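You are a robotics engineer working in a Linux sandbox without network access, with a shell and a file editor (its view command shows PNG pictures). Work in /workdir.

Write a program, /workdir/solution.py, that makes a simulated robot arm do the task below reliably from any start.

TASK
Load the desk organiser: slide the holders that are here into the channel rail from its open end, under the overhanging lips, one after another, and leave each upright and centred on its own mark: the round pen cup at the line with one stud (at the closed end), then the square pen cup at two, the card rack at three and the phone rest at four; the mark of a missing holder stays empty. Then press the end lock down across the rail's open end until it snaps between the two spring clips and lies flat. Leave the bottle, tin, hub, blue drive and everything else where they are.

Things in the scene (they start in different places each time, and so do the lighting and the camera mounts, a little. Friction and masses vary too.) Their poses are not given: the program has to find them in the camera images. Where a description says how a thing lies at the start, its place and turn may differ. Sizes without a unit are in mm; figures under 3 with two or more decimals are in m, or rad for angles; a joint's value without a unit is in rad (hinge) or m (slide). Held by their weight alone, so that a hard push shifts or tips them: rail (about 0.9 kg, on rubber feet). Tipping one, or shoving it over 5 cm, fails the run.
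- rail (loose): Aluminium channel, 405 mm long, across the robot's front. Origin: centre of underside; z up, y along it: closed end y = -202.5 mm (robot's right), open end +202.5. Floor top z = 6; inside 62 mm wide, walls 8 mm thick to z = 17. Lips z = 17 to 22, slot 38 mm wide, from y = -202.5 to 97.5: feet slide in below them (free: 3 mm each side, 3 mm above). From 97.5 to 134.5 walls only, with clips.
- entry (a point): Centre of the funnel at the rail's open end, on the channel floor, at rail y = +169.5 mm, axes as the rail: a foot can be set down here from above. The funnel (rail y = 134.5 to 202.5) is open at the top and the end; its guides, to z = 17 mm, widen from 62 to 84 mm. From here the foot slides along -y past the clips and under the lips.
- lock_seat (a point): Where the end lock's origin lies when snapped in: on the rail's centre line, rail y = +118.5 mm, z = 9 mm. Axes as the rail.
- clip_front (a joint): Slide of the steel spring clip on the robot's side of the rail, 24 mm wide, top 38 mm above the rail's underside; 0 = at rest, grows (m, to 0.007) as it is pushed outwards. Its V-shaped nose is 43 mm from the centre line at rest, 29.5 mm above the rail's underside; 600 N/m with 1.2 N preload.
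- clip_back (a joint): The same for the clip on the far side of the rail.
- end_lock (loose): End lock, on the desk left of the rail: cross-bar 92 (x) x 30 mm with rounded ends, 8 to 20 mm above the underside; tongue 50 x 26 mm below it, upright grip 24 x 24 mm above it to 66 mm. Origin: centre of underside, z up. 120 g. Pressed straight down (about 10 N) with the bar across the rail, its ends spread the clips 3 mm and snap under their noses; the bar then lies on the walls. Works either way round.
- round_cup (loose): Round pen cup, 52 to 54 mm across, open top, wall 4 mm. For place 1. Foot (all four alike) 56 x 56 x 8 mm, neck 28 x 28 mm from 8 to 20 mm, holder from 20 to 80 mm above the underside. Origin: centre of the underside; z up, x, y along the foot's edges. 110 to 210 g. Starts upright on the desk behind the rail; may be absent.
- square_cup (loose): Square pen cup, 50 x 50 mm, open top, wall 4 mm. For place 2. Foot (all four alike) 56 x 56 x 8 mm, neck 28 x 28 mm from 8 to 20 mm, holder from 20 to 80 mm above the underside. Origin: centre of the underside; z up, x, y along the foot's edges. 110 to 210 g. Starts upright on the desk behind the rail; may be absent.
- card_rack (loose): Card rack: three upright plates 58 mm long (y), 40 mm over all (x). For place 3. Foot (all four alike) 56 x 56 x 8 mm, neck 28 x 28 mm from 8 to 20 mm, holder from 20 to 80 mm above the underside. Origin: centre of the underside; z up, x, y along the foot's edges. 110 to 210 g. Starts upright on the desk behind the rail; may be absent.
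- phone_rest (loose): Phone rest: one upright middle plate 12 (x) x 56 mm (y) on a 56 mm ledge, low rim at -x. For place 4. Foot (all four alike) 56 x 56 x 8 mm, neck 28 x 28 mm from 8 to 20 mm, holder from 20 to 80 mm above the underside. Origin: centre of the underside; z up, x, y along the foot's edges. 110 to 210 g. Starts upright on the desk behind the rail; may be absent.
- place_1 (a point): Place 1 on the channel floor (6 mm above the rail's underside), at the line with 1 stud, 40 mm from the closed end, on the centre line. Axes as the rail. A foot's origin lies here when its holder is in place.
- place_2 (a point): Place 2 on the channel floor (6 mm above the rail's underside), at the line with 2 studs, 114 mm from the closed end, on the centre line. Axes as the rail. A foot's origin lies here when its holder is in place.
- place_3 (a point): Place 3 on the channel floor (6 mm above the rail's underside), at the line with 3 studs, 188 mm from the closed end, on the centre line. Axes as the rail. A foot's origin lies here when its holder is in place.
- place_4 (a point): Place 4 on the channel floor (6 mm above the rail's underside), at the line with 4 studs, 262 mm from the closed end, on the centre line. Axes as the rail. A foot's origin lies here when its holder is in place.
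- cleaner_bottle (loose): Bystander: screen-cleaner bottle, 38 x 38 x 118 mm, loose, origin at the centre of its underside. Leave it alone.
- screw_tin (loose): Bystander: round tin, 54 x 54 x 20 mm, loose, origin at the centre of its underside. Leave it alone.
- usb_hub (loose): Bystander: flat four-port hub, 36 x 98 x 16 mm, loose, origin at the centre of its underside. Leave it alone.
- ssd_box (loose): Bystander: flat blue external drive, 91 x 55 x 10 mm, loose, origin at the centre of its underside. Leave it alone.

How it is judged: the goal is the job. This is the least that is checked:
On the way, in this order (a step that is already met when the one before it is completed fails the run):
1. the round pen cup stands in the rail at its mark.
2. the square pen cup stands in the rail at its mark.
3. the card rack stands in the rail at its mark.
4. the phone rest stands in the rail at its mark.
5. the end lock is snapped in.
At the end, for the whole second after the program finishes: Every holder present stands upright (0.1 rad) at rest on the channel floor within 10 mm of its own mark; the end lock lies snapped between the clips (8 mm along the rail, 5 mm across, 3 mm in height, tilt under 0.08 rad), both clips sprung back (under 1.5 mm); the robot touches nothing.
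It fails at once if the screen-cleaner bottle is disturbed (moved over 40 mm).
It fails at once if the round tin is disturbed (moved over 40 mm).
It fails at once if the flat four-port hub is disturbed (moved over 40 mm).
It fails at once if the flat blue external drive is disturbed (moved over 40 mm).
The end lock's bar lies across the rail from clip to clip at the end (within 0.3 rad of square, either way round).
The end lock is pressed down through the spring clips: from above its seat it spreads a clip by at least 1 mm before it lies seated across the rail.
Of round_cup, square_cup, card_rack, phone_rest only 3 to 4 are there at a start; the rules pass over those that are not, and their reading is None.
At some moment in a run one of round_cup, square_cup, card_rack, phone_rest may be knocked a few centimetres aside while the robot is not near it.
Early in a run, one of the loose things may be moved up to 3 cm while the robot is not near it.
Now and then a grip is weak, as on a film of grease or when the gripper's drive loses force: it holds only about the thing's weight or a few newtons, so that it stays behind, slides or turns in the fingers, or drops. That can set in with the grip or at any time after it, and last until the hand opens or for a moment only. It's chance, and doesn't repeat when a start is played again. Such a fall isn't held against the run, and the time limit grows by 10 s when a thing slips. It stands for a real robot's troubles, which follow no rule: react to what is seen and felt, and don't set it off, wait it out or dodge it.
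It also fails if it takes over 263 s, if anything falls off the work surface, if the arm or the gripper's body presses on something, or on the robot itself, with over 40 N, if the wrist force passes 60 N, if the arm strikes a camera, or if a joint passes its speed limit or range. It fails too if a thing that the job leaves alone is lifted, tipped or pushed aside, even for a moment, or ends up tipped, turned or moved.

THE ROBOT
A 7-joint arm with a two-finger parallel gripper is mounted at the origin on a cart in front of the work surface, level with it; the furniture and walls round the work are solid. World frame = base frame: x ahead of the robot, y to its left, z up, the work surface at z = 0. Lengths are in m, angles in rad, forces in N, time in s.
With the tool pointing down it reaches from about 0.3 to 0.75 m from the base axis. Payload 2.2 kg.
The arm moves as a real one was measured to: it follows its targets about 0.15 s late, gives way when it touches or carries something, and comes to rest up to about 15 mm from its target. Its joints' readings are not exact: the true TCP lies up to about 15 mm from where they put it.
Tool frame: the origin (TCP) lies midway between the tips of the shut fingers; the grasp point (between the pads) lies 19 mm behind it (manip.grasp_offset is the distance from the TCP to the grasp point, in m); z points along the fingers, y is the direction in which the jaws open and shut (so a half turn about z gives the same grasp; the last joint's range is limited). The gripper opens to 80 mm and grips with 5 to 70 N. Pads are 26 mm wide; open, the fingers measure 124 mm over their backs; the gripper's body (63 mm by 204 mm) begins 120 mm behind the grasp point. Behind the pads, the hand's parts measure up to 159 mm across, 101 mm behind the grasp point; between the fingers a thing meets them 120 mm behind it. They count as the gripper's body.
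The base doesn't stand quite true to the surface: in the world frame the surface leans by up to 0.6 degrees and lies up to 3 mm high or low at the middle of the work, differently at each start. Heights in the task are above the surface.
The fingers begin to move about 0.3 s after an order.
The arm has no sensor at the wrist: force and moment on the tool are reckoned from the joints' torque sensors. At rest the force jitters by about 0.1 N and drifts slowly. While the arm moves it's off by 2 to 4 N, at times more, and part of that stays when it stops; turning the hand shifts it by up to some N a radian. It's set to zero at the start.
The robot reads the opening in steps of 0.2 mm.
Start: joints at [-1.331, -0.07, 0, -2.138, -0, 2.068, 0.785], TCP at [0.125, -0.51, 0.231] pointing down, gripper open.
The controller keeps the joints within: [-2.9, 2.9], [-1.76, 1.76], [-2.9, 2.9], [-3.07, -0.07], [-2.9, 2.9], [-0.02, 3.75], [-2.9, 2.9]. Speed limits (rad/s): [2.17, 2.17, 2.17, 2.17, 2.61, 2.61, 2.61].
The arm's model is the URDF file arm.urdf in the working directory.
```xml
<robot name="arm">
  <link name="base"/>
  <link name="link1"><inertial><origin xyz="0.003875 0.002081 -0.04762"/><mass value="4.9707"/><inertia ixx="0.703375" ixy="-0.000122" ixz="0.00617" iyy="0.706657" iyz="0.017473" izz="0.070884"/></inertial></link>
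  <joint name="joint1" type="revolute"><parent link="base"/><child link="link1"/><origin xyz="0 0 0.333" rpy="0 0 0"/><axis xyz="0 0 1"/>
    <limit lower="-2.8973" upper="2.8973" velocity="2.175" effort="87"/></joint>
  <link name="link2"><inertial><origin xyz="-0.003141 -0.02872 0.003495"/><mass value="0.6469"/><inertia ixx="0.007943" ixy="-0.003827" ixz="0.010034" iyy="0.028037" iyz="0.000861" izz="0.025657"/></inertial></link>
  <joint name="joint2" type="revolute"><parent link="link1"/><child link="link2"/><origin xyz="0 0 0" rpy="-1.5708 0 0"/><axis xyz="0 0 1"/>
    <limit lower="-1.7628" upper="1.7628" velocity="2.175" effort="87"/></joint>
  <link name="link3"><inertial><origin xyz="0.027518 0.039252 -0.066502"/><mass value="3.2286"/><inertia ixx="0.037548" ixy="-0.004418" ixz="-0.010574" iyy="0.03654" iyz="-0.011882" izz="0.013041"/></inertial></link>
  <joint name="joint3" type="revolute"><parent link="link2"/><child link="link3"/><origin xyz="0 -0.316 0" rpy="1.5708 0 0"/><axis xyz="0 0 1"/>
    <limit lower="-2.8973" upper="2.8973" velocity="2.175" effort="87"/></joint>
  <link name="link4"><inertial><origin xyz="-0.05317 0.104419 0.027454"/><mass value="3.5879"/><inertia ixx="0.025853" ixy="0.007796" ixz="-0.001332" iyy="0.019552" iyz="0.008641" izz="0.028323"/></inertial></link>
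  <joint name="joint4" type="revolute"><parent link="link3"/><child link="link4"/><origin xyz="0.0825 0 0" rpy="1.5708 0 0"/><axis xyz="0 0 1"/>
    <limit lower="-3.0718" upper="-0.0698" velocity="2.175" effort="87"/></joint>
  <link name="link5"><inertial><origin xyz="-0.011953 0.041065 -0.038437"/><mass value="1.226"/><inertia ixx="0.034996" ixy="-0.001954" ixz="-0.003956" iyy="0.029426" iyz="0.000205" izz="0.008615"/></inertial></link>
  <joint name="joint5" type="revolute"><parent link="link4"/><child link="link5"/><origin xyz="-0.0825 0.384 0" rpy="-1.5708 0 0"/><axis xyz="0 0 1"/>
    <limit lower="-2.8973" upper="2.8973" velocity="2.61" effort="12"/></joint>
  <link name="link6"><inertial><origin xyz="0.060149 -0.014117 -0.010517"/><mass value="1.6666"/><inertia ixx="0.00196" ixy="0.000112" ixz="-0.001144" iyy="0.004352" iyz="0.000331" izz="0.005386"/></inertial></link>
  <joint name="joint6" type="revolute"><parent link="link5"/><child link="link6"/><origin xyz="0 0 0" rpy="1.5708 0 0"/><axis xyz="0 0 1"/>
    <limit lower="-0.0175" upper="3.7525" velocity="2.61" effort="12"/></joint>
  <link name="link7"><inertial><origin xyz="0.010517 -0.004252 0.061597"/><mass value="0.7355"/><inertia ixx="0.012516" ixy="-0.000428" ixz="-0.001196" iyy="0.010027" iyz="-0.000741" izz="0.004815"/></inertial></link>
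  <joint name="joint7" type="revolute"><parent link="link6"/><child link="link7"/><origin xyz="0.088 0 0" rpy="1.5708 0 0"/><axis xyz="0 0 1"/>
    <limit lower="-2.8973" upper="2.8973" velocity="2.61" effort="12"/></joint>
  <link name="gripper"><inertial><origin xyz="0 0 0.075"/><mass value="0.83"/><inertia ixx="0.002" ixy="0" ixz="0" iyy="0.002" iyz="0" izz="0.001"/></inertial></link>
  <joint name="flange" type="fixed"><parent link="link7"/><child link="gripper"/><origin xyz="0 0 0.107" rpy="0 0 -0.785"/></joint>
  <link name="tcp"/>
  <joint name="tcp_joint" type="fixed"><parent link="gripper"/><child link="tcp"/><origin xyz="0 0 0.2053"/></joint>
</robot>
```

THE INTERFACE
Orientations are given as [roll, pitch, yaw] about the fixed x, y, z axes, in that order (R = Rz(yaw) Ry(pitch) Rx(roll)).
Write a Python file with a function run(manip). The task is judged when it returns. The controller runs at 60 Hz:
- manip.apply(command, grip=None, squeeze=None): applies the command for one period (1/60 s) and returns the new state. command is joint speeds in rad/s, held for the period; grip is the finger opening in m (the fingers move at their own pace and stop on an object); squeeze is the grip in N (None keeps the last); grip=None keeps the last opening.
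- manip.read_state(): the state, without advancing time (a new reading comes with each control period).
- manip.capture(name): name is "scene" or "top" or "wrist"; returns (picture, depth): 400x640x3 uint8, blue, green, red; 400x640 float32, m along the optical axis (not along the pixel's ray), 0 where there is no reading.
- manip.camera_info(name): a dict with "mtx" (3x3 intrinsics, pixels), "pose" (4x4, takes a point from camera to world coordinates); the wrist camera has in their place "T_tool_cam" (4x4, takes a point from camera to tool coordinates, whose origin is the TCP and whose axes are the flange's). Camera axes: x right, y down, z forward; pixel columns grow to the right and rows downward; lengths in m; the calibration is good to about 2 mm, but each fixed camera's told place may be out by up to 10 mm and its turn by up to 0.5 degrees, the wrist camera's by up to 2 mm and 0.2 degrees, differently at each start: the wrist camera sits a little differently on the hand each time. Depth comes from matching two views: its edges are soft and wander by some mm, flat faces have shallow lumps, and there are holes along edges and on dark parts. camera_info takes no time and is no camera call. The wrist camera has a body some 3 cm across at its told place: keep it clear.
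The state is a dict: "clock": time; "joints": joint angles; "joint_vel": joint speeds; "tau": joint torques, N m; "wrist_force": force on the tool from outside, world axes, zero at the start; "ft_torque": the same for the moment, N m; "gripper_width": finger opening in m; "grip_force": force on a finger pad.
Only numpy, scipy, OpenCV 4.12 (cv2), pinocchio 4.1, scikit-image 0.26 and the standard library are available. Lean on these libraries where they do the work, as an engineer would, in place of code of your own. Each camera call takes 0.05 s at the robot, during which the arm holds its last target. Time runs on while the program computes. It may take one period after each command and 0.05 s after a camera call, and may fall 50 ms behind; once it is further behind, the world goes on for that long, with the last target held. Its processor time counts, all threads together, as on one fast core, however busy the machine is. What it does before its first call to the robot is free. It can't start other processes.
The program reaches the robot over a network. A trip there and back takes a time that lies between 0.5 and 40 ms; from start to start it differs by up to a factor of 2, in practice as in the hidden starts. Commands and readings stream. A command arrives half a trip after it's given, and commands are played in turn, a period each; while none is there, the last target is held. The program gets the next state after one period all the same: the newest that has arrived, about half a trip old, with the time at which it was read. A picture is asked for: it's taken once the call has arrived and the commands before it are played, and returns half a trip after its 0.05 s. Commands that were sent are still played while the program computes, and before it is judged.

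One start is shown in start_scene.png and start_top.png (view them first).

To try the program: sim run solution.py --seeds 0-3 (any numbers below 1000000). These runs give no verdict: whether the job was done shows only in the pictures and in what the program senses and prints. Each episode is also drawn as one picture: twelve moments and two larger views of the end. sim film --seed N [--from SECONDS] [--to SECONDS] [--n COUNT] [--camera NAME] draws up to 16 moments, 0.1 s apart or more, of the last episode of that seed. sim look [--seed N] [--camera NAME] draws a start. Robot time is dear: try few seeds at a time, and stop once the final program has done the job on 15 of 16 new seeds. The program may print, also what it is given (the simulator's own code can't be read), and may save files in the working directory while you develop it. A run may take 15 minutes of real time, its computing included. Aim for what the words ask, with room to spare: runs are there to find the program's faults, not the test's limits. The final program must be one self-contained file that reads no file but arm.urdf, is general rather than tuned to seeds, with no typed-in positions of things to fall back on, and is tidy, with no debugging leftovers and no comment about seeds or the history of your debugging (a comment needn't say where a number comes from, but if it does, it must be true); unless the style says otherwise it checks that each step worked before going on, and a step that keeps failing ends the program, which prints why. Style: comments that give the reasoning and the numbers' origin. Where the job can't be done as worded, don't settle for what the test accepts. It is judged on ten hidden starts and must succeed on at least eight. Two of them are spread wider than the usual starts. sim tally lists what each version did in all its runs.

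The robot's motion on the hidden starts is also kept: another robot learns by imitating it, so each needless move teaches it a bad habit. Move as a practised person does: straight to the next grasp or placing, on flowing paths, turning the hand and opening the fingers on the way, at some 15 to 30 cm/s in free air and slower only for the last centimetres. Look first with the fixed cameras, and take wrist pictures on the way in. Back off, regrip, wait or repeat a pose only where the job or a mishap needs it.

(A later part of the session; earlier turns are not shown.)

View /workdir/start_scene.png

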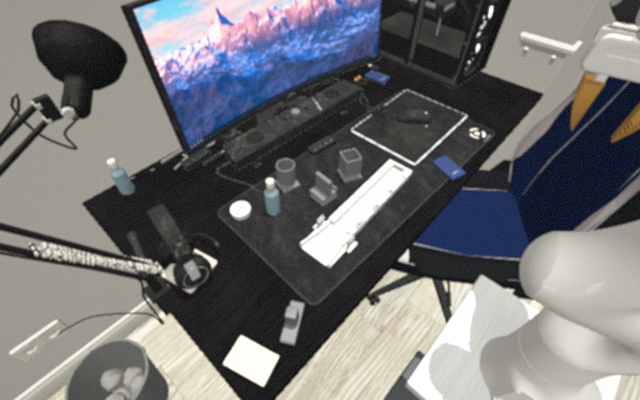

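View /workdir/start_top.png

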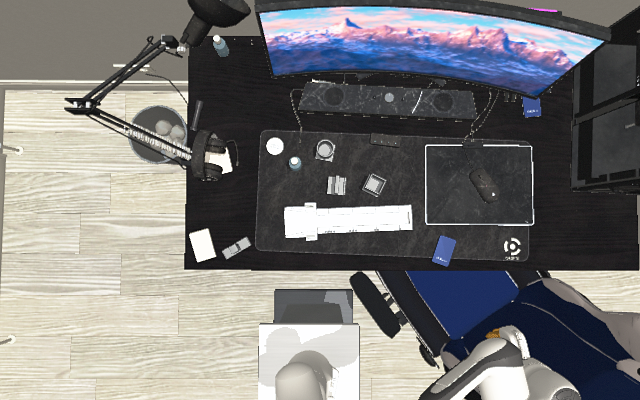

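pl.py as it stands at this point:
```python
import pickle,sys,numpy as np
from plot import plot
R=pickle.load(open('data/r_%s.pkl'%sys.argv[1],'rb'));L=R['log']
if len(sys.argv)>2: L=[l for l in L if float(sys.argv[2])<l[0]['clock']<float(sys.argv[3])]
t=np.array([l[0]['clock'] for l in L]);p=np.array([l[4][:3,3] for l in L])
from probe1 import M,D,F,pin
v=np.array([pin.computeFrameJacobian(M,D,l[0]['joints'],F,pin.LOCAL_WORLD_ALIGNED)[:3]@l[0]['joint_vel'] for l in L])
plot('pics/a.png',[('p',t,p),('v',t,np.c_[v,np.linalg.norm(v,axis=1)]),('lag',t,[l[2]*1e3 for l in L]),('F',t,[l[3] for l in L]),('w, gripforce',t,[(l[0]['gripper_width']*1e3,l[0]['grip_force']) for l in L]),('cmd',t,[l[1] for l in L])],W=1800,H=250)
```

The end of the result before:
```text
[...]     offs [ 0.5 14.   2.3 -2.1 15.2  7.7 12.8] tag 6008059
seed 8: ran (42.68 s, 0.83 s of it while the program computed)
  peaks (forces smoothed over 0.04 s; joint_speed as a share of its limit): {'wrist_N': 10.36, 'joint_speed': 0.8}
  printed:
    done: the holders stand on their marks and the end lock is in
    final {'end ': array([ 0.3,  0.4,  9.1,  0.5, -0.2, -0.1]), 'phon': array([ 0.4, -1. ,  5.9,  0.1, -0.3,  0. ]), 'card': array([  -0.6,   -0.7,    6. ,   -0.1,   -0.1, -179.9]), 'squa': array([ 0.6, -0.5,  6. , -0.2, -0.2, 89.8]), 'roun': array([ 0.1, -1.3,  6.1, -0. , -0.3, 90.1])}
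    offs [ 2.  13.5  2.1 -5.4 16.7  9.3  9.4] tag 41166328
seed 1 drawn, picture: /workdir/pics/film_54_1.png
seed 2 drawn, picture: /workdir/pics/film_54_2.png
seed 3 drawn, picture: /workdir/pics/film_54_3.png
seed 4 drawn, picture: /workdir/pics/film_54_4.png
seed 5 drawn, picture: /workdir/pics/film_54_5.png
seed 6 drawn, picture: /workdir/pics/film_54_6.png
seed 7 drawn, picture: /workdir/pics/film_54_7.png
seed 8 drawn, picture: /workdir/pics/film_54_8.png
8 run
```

```bash
cd /workdir; grep -v "grasp\|travel" data/r_190810.txt | cut -c1-260 | tail -62; grep -A14 "PICKED phone" data/r_972126975.txt | cut -c1-240 | head -24; python3 pl.py 972126975 18 27
```

View /workdir/pics/film_54_6.png

View /workdir/pics/a.png

```text
19.45  look#21 rail [451.5 -77.8   2.8   0.1   0.6  -1.7] rail:349/0.99 20ms
19.45   track card rack True [107.5 -30.6  -0.4  -0.   -0.1  61.6] card:279/0.94 10ms
20.78 PICKED card rack w 38.1
21.18  look#22 rail [451.6 -77.9   2.8   0.1   0.6  -1.8] part [108.2 -31.   20.1  -0.3  -0.3  61.1] hand [ -0.    0.   43.8 179.9   0.1  90.4] rail:282/0.97 card:275/0.90 26ms
22.38  look#23 rail [451.9 -77.9   3.    0.1   0.5  -1.8] part [  1.1 174.7  52.6  -0.1   0.2   1.2] hand [ -0.   -0.3  43.8 179.9  -0.   90.5] rail:213/0.98 card:279/0.88 27ms
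23.18  look#24 rail [451.8 -77.8   2.9   0.1   0.6  -1.9] part [  1.5 178.4   7.4   0.   -0.2   0.1] hand [ -0.   -0.1  43.8 179.9   0.   90.4] rail:180/0.97 card:267/0.86 24ms
23.90  look#25 rail [451.9 -77.5   2.9   0.1   0.5  -1.8] part [-0.4 89.5  6.7  0.2 -0.   0.1] hand [  -0.     0.1   43.7 -180.     0.2   90.3] rail:398/0.99 card:280/0.94 24ms
24.37  look#26 rail [451.8 -77.8   2.8   0.1   0.6  -1.9] part [-0.4 24.   7.2 -0.1 -0.1 -0.3] hand [ -0.2  -0.1  43.8 179.9   0.1  90.6] rail:361/1.00 card:258/0.90 29ms
25.12  look#27 rail [451.6 -77.9   2.8   0.1   0.6  -1.9] rail:286/0.99 19ms
25.12 RELEASED card:295/0.93 {'card rack': array([  0.2, -14.7,   5.8,   0.7,  -0. ,  -1.1]), 'round cup': array([   0.2, -163. ,    6. ,    0.1,    0. ,   89.8]), 'square cup': array([  0.2, -87.5,   5.9,   0.1,  -0.1,  -0.1])}
26.83  look#28 rail [451.4 -77.6   2.8   0.1   0.6  -2. ] rail:303/0.99 20ms
26.83   track end lock True [ 65.2 429.7  -2.9  -0.    0.1  65.4] end :544/0.95 12ms
27.33  look#29 rail [451.1 -77.2   2.9   0.1   0.6  -2. ] rail:477/0.99 27ms
27.33   track end lock True [ 65.3 428.3  -3.1  -0.1  -0.1  65.6] end :738/0.90 10ms
28.33   marks ['round cup', 'square cup'] rail:519/0.86 20ms
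28.33 MISHAP in pick the round cup has been knocked off its mark
29.93  look#31 rail [451.2 -77.2   2.9   0.1   0.5  -1.9] rail:465/1.00 18ms
30.07   find end lock True [ -55.7  384.5   -6.3   88.6    0.1 -166.5] end :744/0.89 end :188/0.17 end :107/0.15 end :209/0.37 end :199/0.24 end :744/0.89 end :450/0.97 106ms
31.80  look#32 rail [451.1 -77.5   2.8   0.1   0.5  -2. ] rail:483/0.98 20ms
31.80   track round cup False [   0.2 -130.     6.     0.1    0.    89.8]  7ms
32.30  look#33 rail [451.2 -77.5   2.9   0.1   0.5  -2. ] rail:149/1.00 23ms
32.30   track round cup False [   0.2 -130.     6.     0.1    0.    89.8]  6ms
32.60  look#34 rail [451.3 -77.4   2.9   0.1   0.5  -1.9] rail:103/0.98 16ms
32.60   track round cup False [   0.2 -130.     6.     0.1    0.    89.8] roun:241/0.64 16ms
32.66  look#35 rail [451.3 -77.5   2.9   0.1   0.5  -1.9] rail:108/0.97 17ms
32.66   track round cup False [   0.2 -130.     6.     0.1    0.    89.8] roun:238/0.68 15ms
32.66 MISHAP in pick the round cup is not where it was
33.35  look#36 rail [451.4 -77.2   3.    0.1   0.5  -1.9] rail:147/0.99 18ms
33.50   find round cup False [   0.2 -130.     6.     0.1    0.    89.8] roun:118/0.31 roun:179/0.68 roun:204/0.25 roun:170/0.23 roun:158/0.28 roun:160/0.29 124ms
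33.71   find round cup True [ -1.9 -67.9   3.5   1.1  -2.7  53.1] rail:707/0.96 roun:179/0.53 roun:315/0.85 roun:240/0.35 roun:297/0.40 roun:236/0.34 roun:305/0.40 124ms
33.71 MISHAP in pick there is no room to take hold of the round cup
34.15  look#38 rail [451.5 -77.1   3.    0.1   0.5  -1.9] rail:149/1.00 14ms
34.30   find round cup False [ -1.9 -67.9   3.5   1.1  -2.7  53.1] roun:195/0.70 roun:184/0.69 roun:181/0.27 roun:198/0.29 roun:153/0.26 roun:150/0.24 128ms
34.51   find round cup True [ -3.2 -66.7   2.1   2.   -2.4  69. ] rail:709/0.95 roun:334/0.84 roun:298/0.83 roun:305/0.39 roun:278/0.37 roun:252/0.37 roun:295/0.38 128ms
34.93  look#40 rail [451.5 -77.    3.1   0.1   0.5  -1.9] rail:168/0.98 20ms
34.93   track round cup False [ -3.2 -66.7   2.1   2.   -2.4  69. ]  6ms
35.04  look#41 rail [451.4 -77.1   3.    0.1   0.5  -1.9] rail:206/0.98 20ms
35.04   track round cup False [ -3.2 -66.7   2.1   2.   -2.4  69. ]  7ms
35.28  look#42 rail [451.4 -77.1   3.1   0.1   0.5  -1.9] rail:269/1.00 19ms
35.28   track round cup False [ -3.2 -66.7   2.1   2.   -2.4  69. ]  7ms
35.35  look#43 rail [451.4 -77.2   3.    0.1   0.5  -1.9] rail:258/0.98 18ms
35.35   track round cup False [ -3.2 -66.7   2.1   2.   -2.4  69. ]  6ms
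35.35 MISHAP in pick the round cup is not where it was
36.07  look#44 rail [451.4 -77.2   3.    0.1   0.5  -1.9] rail:339/0.98 15ms
36.22   find round cup False [ -3.2 -66.7   2.1   2.   -2.4  69. ] roun:273/0.56 roun:263/0.62 roun:181/0.29 roun:152/0.28 roun:204/0.28 roun:178/0.27 124ms
36.42   find round cup True [ -2.5 -65.7   2.9   2.7  -3.2  56.8] rail:709/0.94 roun:317/0.87 roun:339/0.89 roun:257/0.38 roun:337/0.42 roun:275/0.39 roun:321/0.40 132ms
36.86  look#46 rail [451.4 -77.3   3.    0.1   0.5  -1.9] rail:333/0.98 18ms
36.86   track round cup False [ -2.5 -65.7   2.9   2.7  -3.2  56.8] roun:284/0.63 16ms
36.98  look#47 rail [451.5 -77.4   2.9   0.1   0.5  -1.9] rail:324/0.98 22ms
36.98   track round cup False [ -2.5 -65.7   2.9   2.7  -3.2  56.8]  8ms
37.09  look#48 rail [451.5 -77.4   2.9   0.1   0.5  -1.9] rail:318/0.98 23ms
37.09   track round cup False [ -2.5 -65.7   2.9   2.7  -3.2  56.8]  7ms
37.15  look#49 rail [451.5 -77.3   2.9   0.1   0.5  -1.9] rail:322/0.98 17ms
37.15   track round cup False [ -2.5 -65.7   2.9   2.7  -3.2  56.8]  8ms
37.15 MISHAP in pick the round cup is not where it was
37.87  look#50 rail [451.5 -77.3   2.9   0.1   0.5  -1.9] rail:424/0.99 19ms
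38.02   find round cup False [ -2.5 -65.7   2.9   2.7  -3.2  56.8] roun:243/0.63 roun:249/0.64 roun:200/0.31 roun:189/0.25 roun:144/0.23 roun:189/0.28 133ms
38.24   find round cup True [ -2.8 -67.3   2.6   1.3  -2.6  55.6] rail:698/0.96 roun:305/0.88 roun:328/0.89 roun:284/0.40 roun:306/0.41 roun:267/0.38 roun:310/0.42 144ms
38.24 MISHAP in pick there is no room to take hold of the round cup
38.68  look#52 rail [451.5 -77.4   2.9   0.1   0.5  -1.9] rail:418/0.99 16ms
38.83   find round cup False [ -2.8 -67.3   2.6   1.3  -2.6  55.6] roun:258/0.64 roun:254/0.63 roun:183/0.26 roun:172/0.23 roun:152/0.25 roun:152/0.27 139ms
39.05   find round cup True [ -1.9 -68.4   3.    1.   -1.8  58. ] rail:723/0.96 roun:319/0.85 roun:312/0.85 roun:251/0.38 roun:283/0.39 roun:257/0.39 roun:288/0.40 140ms
20.32 PICKED phone rest w 10.0
20.32   travel [(0.0, np.float64(0.59), [0.0, 0.0, 54.0]), (0.35, np.float64(1.78), [-188.0, 320.0, 0.0]), (np.float64(2.01), np.float64(0.37), [0.0, 0.0, -21.0])] 3ms
20.73  look#23 rail [459.9 -87.7  -0.3  -0.2   0.5  -5.7] part [ 220.4 -119.1    1.8    0.1    0.1 -142.8] hand [  0.6  -0.6  63.5 179.8   0.4 -89.8] rail:191/0.98 phon:165/0.38 phon:171/0.39 phon:339/0.90 38ms
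21.69  look#24 rail [459.7 -87.7  -0.2  -0.1   0.4  -5.7] rail:243/0.97 16ms
21.89   find phone rest True [ 219.8 -118.7   -0.8    0.2    0.2 -143.4] phon:206/0.33 phon:405/0.86 phon:226/0.21 phon:177/0.18 phon:118/0.29 phon:174/0.32 phon:206/0.21 169ms
21.89   grasp phone rest yaw 121 open 38 interim 0 lean 0.00 1ms
21.89   travel [(np.float64(0.0), 0.3, [1.0, -1.0, 0.0]), (np.float64(0.0), np.float64(0.61), [0.0, 0.0, -58.0])] 0ms
22.32  look#25 rail [459.6 -87.6  -0.2  -0.1   0.4  -5.7] rail:226/0.98 19ms
22.32   track phone rest False [ 219.8 -118.7   -0.8    0.2    0.2 -143.4]  10ms
22.43  look#26 rail [459.5 -87.5  -0.2  -0.1   0.4  -5.7] rail:225/0.98 24ms
22.43   track phone rest True [ 220.4 -119.3   -1.4    0.2    0.1 -142.8] phon:440/0.91 13ms
22.43   grasp phone rest yaw 122 open 38 interim 0 lean 0.01 0ms
24.17 PICKED phone rest w 10.0
24.17   travel [(np.float64(0.0), np.float64(0.61), [0.0, 0.0, 58.0]), (np.float64(0.45), np.float64(1.78), [-189.0, 320.0, 0.0]), (np.float64(2.06), np.float64(0.39), [0.0, 0.0, -23.0])] 5ms
24.57  look#27 rail [459.6 -87.5  -0.3  -0.1   0.4  -5.7] part [ 221.4 -120.    19.6    0.2    0.  -142.6] hand [ -0.1  -0.3  43.  179.8   0.1 -90.2] rail:184/0.98 phon:310/0.89 28ms
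26.33  look#28 rail [459.3 -86.8  -0.9  -0.1   0.5  -5.7] part [   5.4  173.2   45.    -0.3   -0.2 -177.4] hand [  0.4   1.9  53.4 179.3   0.3 -92.2] rail:129/0.98 phon:244/0.77 phon:274/0.84 29ms
27.12  look#29 rail [459.3 -86.8  -0.9  -0.1   0.5  -5.7] part [ -1.5 179.1   7.   -0.1   0.3 177.8] hand [  0.4  -0.4  53.6 179.3   0.1 -90. ] rail:67/0.99 phon:330/0.89 36ms
27.77  look#30 rail [459.4 -86.8  -0.9  -0.1   0.5  -5.7] part [   0.1  100.5    6.7    0.     0.2 -179.9] hand [  0.4  -0.   53.6 179.4  -0.2 -90.1] rail:293/0.98 phon:336/0.92 24ms
28.53  look#31 rail [459.6 -86.6  -0.9  -0.1   0.5  -5.7] rail:390/1.00 14ms
28.53 RELEASED phon:351/0.90 {'phone rest': array([  0.4,  59.1,   6.1,   0. ,   0.2, 179.6]), 'card rack': array([ -0.3, -14.6,   6.1,   0.1,   0. , 179.7]), 'square cup': array([  0.6, -88.4,   6.1,  -0.2,  -0.2,  89.8])}
28.53   grasp end lock yaw 107 open 50 interim 0 lean 0.01 2ms
28.53   travel [(np.float64(0.0), np.float64(0.51), [0.0, 0.0, 41.0]), (np.float64(0.4), np.float64(1.59), [-4.0, 320.0, 0.0]), (np.float64(1.04), np.float64(0.96), [0.0, 0.0, -12.0])] 3ms
29.80  look#32 rail [459.7 -86.5  -0.8  -0.1   0.5  -5.7] rail:367/0.99 16ms
29.80   track end lock True [-28.6 363.9  -3.2  -0.5  -0.2  22.5] end :564/0.84 12ms
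```

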